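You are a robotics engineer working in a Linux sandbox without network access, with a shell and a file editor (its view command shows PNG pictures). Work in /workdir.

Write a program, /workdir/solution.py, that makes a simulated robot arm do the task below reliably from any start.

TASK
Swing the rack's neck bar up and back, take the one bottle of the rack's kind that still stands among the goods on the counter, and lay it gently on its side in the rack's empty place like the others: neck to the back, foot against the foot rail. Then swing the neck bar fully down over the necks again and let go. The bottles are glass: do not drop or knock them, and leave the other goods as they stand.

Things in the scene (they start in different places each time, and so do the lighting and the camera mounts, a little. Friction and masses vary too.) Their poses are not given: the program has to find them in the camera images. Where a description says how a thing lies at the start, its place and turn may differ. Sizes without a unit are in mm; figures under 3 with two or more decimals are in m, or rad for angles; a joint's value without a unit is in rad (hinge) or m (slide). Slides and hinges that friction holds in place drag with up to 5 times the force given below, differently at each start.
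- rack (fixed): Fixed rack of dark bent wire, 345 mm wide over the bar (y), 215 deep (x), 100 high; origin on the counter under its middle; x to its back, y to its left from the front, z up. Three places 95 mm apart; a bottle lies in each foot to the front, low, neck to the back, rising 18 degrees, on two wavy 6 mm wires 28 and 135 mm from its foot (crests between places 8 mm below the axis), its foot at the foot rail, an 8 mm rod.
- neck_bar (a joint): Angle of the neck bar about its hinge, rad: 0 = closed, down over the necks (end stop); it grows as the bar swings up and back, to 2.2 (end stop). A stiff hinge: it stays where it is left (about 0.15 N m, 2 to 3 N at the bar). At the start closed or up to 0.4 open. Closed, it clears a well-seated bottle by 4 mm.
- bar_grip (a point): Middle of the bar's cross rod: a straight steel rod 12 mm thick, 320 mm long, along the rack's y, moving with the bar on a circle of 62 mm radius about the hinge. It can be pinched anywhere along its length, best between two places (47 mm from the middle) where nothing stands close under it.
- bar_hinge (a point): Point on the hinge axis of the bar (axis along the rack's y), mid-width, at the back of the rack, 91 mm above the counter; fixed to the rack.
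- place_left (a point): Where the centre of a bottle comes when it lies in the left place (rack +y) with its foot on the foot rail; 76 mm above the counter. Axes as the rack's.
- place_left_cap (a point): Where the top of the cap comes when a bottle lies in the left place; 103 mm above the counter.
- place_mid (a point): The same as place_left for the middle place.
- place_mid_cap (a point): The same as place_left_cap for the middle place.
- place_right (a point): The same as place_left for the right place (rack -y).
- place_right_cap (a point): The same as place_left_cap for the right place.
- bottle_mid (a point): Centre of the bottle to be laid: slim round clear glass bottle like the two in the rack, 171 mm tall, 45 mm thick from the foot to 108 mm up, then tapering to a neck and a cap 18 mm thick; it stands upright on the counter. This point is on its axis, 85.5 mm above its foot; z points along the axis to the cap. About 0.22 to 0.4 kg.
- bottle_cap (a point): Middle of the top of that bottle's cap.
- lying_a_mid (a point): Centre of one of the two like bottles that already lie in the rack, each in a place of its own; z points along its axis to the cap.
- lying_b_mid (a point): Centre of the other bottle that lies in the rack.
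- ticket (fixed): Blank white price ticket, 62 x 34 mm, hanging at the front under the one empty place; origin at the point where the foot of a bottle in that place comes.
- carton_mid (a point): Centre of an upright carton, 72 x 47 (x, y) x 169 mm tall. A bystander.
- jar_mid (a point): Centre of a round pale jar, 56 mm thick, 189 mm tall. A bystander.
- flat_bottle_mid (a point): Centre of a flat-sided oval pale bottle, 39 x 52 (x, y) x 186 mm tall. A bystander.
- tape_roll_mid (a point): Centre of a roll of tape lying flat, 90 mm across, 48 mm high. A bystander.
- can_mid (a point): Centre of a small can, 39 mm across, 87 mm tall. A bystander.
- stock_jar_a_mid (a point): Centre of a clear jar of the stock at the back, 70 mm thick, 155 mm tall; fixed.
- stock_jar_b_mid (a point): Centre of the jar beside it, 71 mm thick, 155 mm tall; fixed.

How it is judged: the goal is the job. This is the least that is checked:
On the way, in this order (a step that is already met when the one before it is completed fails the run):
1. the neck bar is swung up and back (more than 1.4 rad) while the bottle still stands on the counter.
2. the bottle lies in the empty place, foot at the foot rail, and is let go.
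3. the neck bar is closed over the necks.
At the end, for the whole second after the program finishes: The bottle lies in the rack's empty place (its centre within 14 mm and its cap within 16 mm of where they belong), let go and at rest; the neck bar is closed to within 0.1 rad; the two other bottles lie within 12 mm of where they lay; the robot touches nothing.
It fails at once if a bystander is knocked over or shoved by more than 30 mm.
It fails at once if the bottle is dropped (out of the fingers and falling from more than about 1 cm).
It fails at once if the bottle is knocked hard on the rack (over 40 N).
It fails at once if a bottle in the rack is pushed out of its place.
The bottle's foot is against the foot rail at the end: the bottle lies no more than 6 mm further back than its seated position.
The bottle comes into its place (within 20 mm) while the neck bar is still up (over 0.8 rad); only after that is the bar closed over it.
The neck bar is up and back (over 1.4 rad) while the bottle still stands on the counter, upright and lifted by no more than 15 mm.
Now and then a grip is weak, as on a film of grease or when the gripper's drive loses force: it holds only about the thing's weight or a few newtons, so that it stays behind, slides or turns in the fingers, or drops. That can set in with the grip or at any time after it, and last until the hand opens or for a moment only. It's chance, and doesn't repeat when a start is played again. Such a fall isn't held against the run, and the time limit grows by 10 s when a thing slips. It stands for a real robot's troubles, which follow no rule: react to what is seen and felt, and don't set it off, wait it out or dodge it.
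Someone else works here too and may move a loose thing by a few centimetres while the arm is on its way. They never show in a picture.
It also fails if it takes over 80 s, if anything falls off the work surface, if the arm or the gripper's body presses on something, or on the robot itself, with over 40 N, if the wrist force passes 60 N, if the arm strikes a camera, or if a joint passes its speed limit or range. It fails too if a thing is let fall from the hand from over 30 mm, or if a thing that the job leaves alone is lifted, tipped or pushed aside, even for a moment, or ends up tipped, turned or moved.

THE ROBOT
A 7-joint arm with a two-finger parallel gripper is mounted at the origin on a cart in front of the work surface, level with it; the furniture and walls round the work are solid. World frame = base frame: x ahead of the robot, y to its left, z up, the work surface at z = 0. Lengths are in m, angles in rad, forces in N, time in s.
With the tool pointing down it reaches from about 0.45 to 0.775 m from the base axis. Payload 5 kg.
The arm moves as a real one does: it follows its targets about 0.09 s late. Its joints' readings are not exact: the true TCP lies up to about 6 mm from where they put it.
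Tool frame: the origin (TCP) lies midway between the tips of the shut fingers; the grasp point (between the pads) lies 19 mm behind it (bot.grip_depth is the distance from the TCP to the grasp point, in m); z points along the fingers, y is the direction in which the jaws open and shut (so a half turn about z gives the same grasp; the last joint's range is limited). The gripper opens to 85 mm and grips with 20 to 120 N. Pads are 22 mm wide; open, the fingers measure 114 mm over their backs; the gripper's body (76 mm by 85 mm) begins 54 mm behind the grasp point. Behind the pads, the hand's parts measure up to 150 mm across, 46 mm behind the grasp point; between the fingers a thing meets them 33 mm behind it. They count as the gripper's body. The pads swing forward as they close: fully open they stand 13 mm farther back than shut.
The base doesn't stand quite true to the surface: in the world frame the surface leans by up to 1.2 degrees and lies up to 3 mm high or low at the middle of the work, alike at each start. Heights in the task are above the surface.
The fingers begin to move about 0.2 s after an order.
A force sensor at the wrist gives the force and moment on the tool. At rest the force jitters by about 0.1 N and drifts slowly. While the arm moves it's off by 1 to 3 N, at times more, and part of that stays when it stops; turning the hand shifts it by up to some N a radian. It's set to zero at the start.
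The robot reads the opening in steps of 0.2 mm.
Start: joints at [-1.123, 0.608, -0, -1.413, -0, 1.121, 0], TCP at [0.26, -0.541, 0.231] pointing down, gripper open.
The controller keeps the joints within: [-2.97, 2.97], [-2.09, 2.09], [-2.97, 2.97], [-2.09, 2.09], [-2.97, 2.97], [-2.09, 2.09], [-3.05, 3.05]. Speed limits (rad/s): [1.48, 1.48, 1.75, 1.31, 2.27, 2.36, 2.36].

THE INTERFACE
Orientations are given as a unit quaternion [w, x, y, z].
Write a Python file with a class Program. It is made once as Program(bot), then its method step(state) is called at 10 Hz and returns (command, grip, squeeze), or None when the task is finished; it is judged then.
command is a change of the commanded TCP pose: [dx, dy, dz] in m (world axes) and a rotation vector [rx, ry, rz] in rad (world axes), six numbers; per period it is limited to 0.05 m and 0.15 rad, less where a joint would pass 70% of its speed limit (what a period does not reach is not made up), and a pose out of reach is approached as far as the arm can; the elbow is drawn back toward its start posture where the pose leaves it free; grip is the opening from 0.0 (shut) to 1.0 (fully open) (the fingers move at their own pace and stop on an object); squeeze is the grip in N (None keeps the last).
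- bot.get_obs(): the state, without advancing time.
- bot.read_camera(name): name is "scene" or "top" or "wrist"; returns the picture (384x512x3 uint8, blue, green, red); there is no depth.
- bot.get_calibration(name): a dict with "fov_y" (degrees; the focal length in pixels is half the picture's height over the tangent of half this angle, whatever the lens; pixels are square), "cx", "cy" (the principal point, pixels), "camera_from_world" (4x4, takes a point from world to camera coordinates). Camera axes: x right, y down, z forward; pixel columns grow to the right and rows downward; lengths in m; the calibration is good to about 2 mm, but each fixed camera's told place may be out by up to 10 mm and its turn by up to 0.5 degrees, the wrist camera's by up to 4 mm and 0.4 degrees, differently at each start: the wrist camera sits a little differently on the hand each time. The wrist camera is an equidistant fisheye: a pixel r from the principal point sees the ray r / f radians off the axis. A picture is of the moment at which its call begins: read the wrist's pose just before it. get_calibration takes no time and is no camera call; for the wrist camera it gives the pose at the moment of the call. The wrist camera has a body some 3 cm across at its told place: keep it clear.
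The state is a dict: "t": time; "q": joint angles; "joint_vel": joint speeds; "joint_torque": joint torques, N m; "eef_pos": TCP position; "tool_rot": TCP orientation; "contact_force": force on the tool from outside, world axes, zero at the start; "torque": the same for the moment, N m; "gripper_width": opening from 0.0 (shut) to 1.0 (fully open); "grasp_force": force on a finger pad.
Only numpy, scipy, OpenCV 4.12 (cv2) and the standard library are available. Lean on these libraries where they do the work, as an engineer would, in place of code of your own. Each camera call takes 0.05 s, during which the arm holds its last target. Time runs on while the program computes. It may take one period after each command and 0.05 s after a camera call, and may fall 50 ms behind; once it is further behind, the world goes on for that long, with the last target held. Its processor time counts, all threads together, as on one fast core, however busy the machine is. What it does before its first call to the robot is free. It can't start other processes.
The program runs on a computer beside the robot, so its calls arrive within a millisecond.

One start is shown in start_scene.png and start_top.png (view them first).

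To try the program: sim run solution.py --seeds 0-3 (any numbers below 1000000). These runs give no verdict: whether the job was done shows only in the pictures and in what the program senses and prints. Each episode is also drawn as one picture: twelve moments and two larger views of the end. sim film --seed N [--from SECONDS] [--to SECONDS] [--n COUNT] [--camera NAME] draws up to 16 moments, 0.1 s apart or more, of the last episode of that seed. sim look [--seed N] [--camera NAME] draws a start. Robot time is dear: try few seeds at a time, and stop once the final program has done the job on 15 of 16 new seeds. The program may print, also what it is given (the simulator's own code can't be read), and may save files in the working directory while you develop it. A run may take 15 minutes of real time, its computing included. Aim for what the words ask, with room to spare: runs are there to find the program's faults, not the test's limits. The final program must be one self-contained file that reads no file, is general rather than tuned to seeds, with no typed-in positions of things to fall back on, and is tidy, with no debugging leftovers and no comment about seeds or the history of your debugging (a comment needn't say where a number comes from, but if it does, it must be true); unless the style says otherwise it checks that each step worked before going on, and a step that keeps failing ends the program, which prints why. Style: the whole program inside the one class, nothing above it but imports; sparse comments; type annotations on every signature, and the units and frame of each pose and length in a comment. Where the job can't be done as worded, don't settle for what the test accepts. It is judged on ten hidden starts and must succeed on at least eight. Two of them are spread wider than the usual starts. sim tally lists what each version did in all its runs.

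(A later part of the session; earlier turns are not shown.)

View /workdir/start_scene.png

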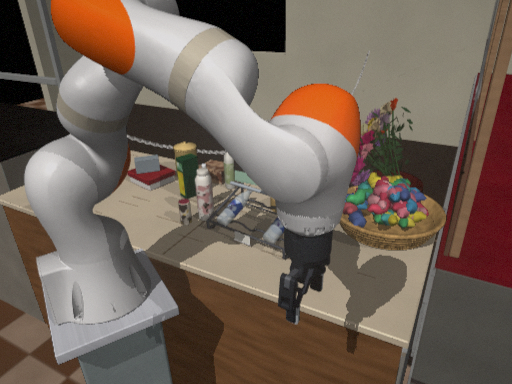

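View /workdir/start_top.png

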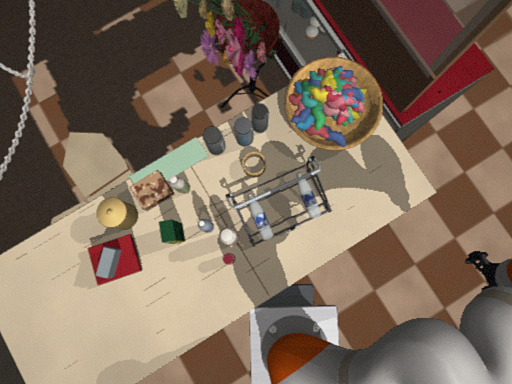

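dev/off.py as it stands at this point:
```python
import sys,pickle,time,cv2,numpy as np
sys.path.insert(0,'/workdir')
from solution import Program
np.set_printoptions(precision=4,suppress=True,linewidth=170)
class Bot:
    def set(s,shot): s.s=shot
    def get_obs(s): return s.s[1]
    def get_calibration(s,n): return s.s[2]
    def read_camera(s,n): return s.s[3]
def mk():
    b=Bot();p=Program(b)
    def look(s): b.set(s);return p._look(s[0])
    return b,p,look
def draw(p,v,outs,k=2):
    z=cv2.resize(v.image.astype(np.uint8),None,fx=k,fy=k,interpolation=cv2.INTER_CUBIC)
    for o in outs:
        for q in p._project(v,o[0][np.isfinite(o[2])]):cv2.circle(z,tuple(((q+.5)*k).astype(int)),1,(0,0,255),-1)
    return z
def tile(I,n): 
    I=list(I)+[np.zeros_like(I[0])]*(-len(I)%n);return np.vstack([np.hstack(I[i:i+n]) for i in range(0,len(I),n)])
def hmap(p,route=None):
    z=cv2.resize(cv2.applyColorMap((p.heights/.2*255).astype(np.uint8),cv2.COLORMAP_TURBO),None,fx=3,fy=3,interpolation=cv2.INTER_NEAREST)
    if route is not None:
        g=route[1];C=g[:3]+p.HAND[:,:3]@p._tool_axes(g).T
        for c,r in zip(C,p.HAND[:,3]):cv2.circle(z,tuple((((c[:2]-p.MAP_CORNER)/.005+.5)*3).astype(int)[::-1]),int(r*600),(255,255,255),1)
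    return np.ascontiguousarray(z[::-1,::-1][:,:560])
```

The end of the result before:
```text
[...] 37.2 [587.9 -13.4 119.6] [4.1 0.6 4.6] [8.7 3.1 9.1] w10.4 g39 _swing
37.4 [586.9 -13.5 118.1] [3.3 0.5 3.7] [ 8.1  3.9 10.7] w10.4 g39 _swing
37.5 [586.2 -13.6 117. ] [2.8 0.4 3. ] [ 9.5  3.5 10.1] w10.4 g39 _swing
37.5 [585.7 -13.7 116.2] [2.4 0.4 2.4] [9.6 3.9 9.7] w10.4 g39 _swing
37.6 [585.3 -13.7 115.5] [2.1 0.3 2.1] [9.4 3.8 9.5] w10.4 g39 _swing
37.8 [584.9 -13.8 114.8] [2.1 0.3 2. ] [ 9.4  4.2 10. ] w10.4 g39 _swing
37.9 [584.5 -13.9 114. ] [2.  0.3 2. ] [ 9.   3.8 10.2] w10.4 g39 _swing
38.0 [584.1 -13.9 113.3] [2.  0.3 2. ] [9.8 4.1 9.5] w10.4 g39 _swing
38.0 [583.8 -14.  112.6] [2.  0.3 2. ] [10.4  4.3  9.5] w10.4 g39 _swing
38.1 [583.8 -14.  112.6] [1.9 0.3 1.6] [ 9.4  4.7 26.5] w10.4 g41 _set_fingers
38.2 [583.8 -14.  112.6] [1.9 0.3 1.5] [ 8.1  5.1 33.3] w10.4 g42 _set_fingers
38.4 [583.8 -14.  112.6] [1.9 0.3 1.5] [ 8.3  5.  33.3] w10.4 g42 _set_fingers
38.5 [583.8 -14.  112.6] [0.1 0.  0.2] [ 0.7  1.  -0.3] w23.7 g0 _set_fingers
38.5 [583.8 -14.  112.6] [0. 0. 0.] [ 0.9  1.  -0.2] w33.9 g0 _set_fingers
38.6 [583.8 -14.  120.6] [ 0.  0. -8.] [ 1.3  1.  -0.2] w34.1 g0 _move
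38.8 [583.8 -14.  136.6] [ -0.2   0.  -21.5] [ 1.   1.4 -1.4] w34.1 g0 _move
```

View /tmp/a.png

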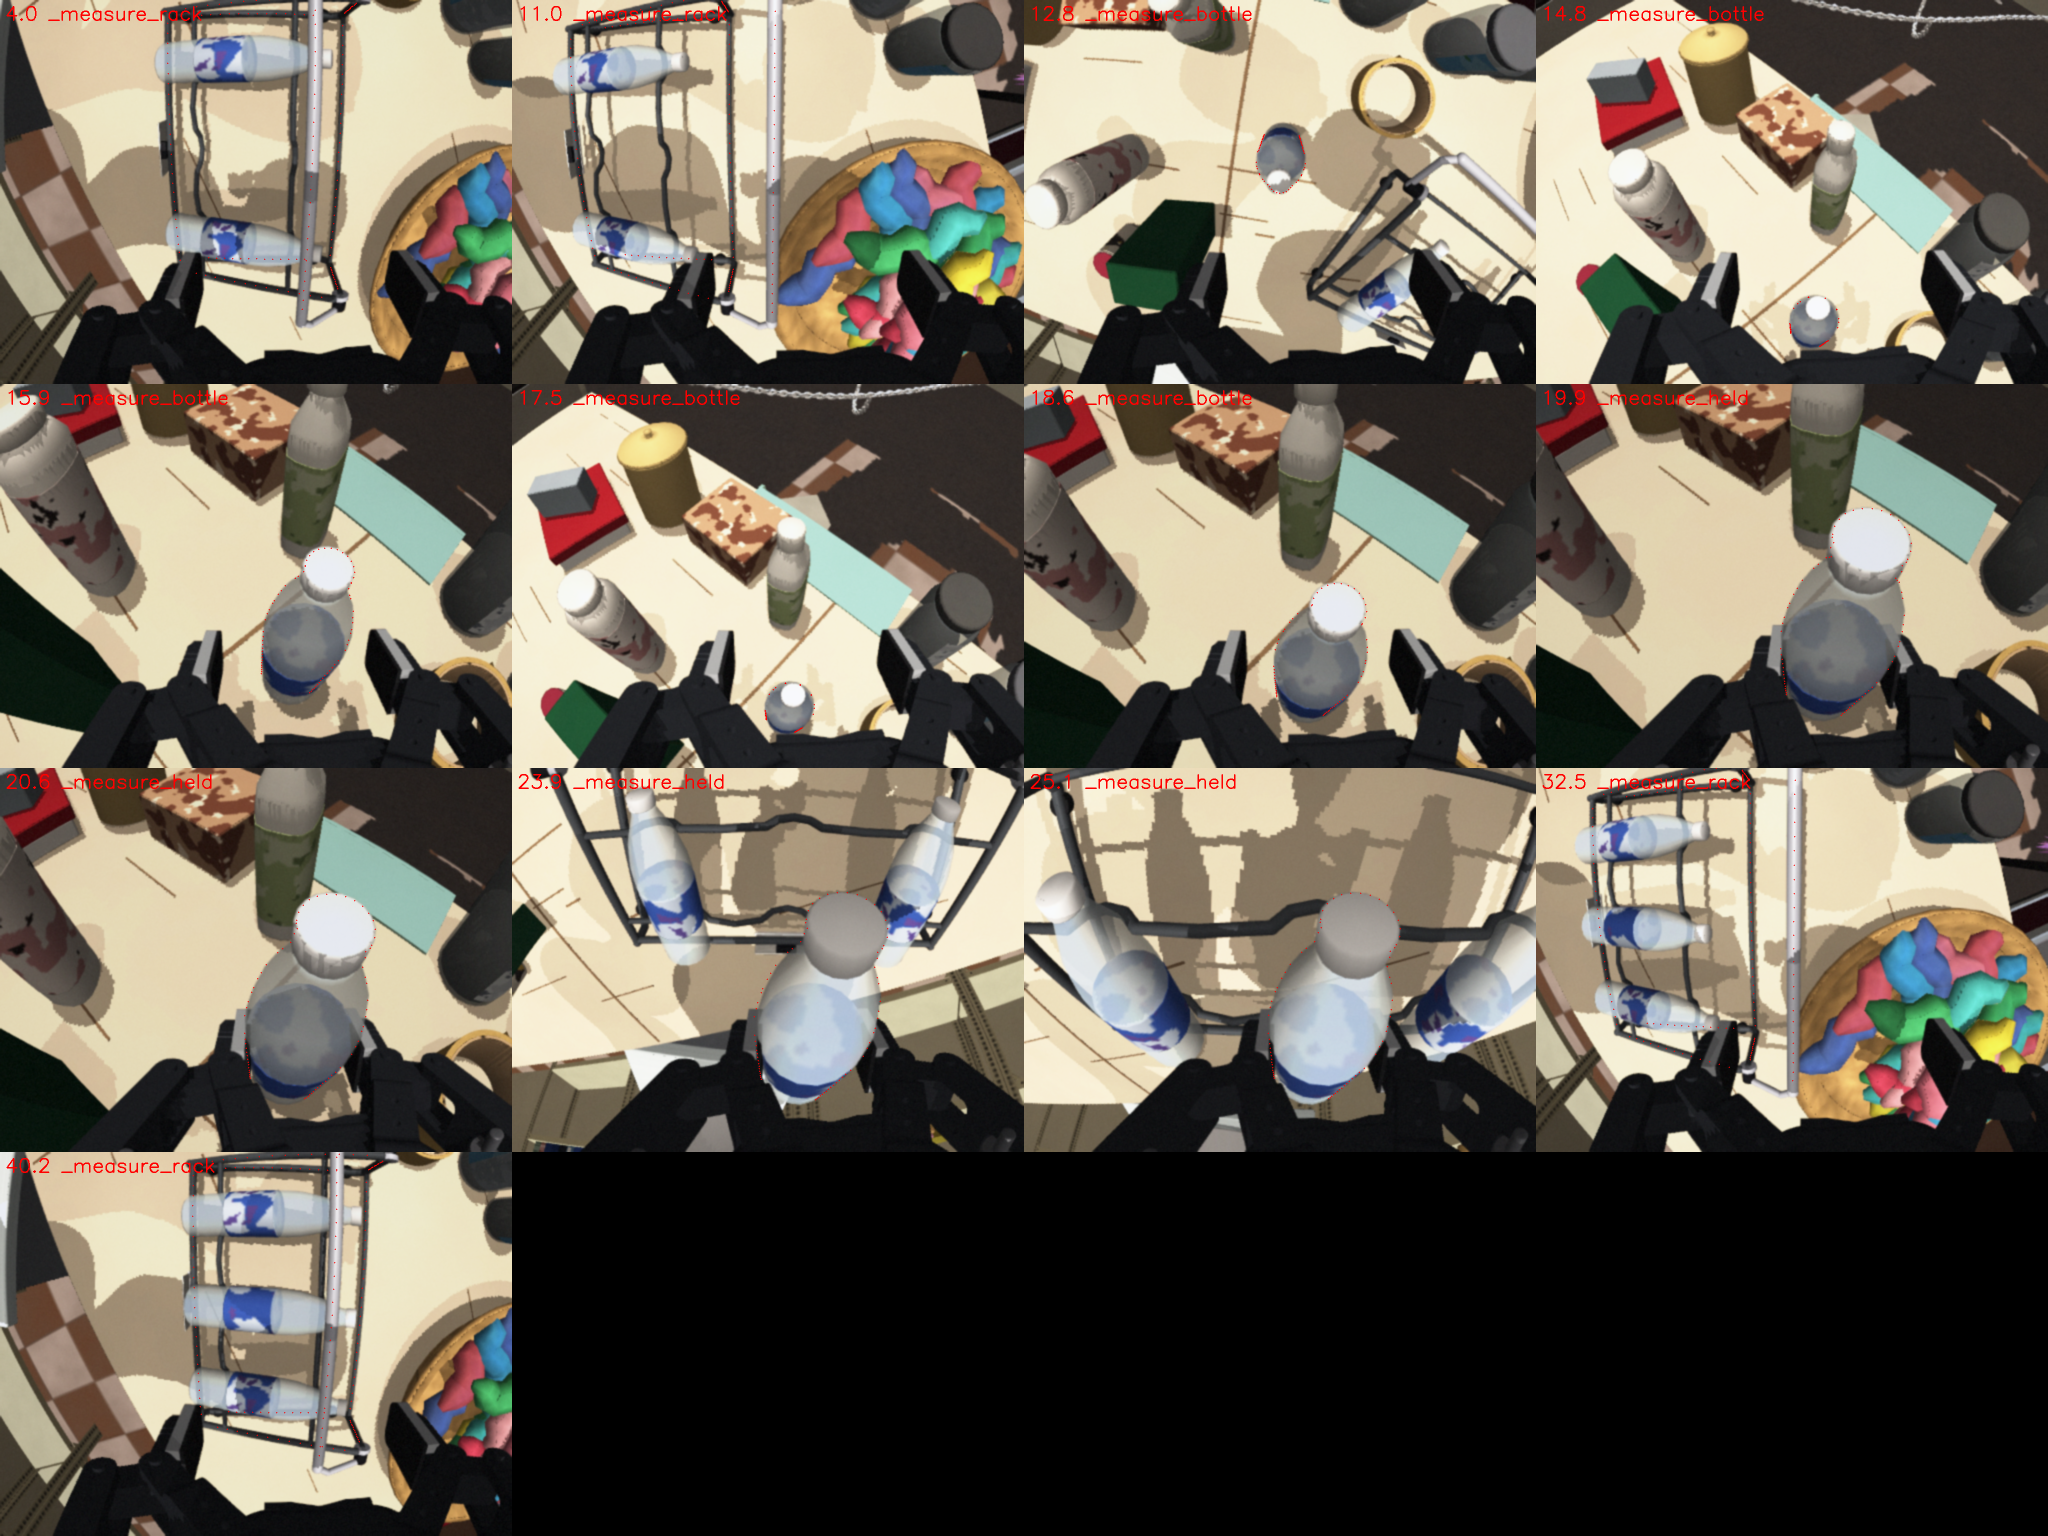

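```bash
cd /workdir/dev; cat > hinge.py <<'E'
from off import *
from scipy.optimize import least_squares
# sight lines through the rod in the rack's xz plane, per picture
def lines(p,v,ang):
    p.rack[6]=ang
    p.rack,h=p._fit_rack(v,(.005,.005,.005,.02,.008,.008,.15),(8,4,2,2))
    e=p._to_rack(v.eye)[[0,2]];r=p._rod(p.rack[6],0)[[0,2]];return e,(r-e)/np.linalg.norm(r-e),h[-26:].sum(),h[:-26].sum()
def tri(L):
    L=[l for l in L if l[2]>=6 and l[3]>30];M=[np.eye(2)-np.outer(l[1],l[1]) for l in L]
    return np.linalg.solve(sum(M),sum(m@l[0] for m,l in zip(M,L))),np.linalg.eigvalsh(sum(M))[0]
pts=[]
for k in range(1,9):
    b,p,look=mk();S=pickle.load(open(f'data/v{k}.pkl','rb'))[1];p._find_rack(look(S[0]));b.set(S[3]);p._calibrate_wrist();b.set(S[2]);p._measure_rack();a=p.rack[6];r0=p.rack.copy();L=[]
    for s in S[2:7]:p.rack=r0.copy();L.append(lines(p,look(s),a))
    x,c=tri(L);print(k,x*1e3,c)
    if c>.02:pts.append(x)
for k in sys.argv[1:]:
    log,shots,calls=pickle.load(open(f'data/r{k}.pkl','rb'));b,p,look=mk();p.camera_shift=calls[-1][2]['cs'];p.camera_roll=calls[-1][2]['cr'];L=[]
    for n,i,pre,a,r,rack in calls:
        if rack[6]>1.5 and n in('_measure_rack','_measure_bottle') and shots[i][0]=='wrist':
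            p.rack=rack.copy();L.append(lines(p,look(shots[i]),rack[6]))
    x,c=tri(L);print('open',k,x*1e3,c,[l[2:] for l in L if l[2]>5])
    if c>.02:pts+=[x]
    p.rack=calls[-1][-1].copy();print('closed',p.rack[6],lines(p,look(shots[-1]),p.rack[6])[:2])
pts=np.array(pts);r=least_squares(lambda h:np.linalg.norm(pts-h,axis=1)-.062,[.096,.091],loss='soft_l1',f_scale=5e-4);print(r.x,r.fun*1e3,np.arctan2(pts[:,1]-r.x[1],r.x[0]-pts[:,0]))
E
python3 hinge.py 8
```

```text
1 [ 42.1448 121.874 ] 0.042020153222927244
2 [ 49.6955 131.4697] 0.11145818322782872
3 [ 48.505  137.1394] 0.023884286122884894
4 [ 53.6404 136.5126] 0.22456180730340836
5 [ 46.5764 132.0298] 0.02529516833336179
6 [ 43.0416 120.7543] 0.17534482632747478
7 [ 48.5955 131.4783] 0.11342898055663907
8 [ 47.3601 126.5283] 0.031955964231717995
open 8 [146.859  125.7122] 0.011652915788156089 [(np.int64(23), np.int64(104)), (np.int64(10), np.int64(84)), (np.int64(24), np.int64(101))]
closed -0.10032865136455026 (array([-0.0195,  0.402 ]), array([ 0.2074, -0.9782]))
[0.0991 0.0952] [ 0.8746 -0.7216  3.7093 -0.579   2.1385 -0.4095  0.1731 -1.5281] [0.4385 0.6339 0.6927 0.7383 0.6121 0.4283 0.6235 0.5451]
```

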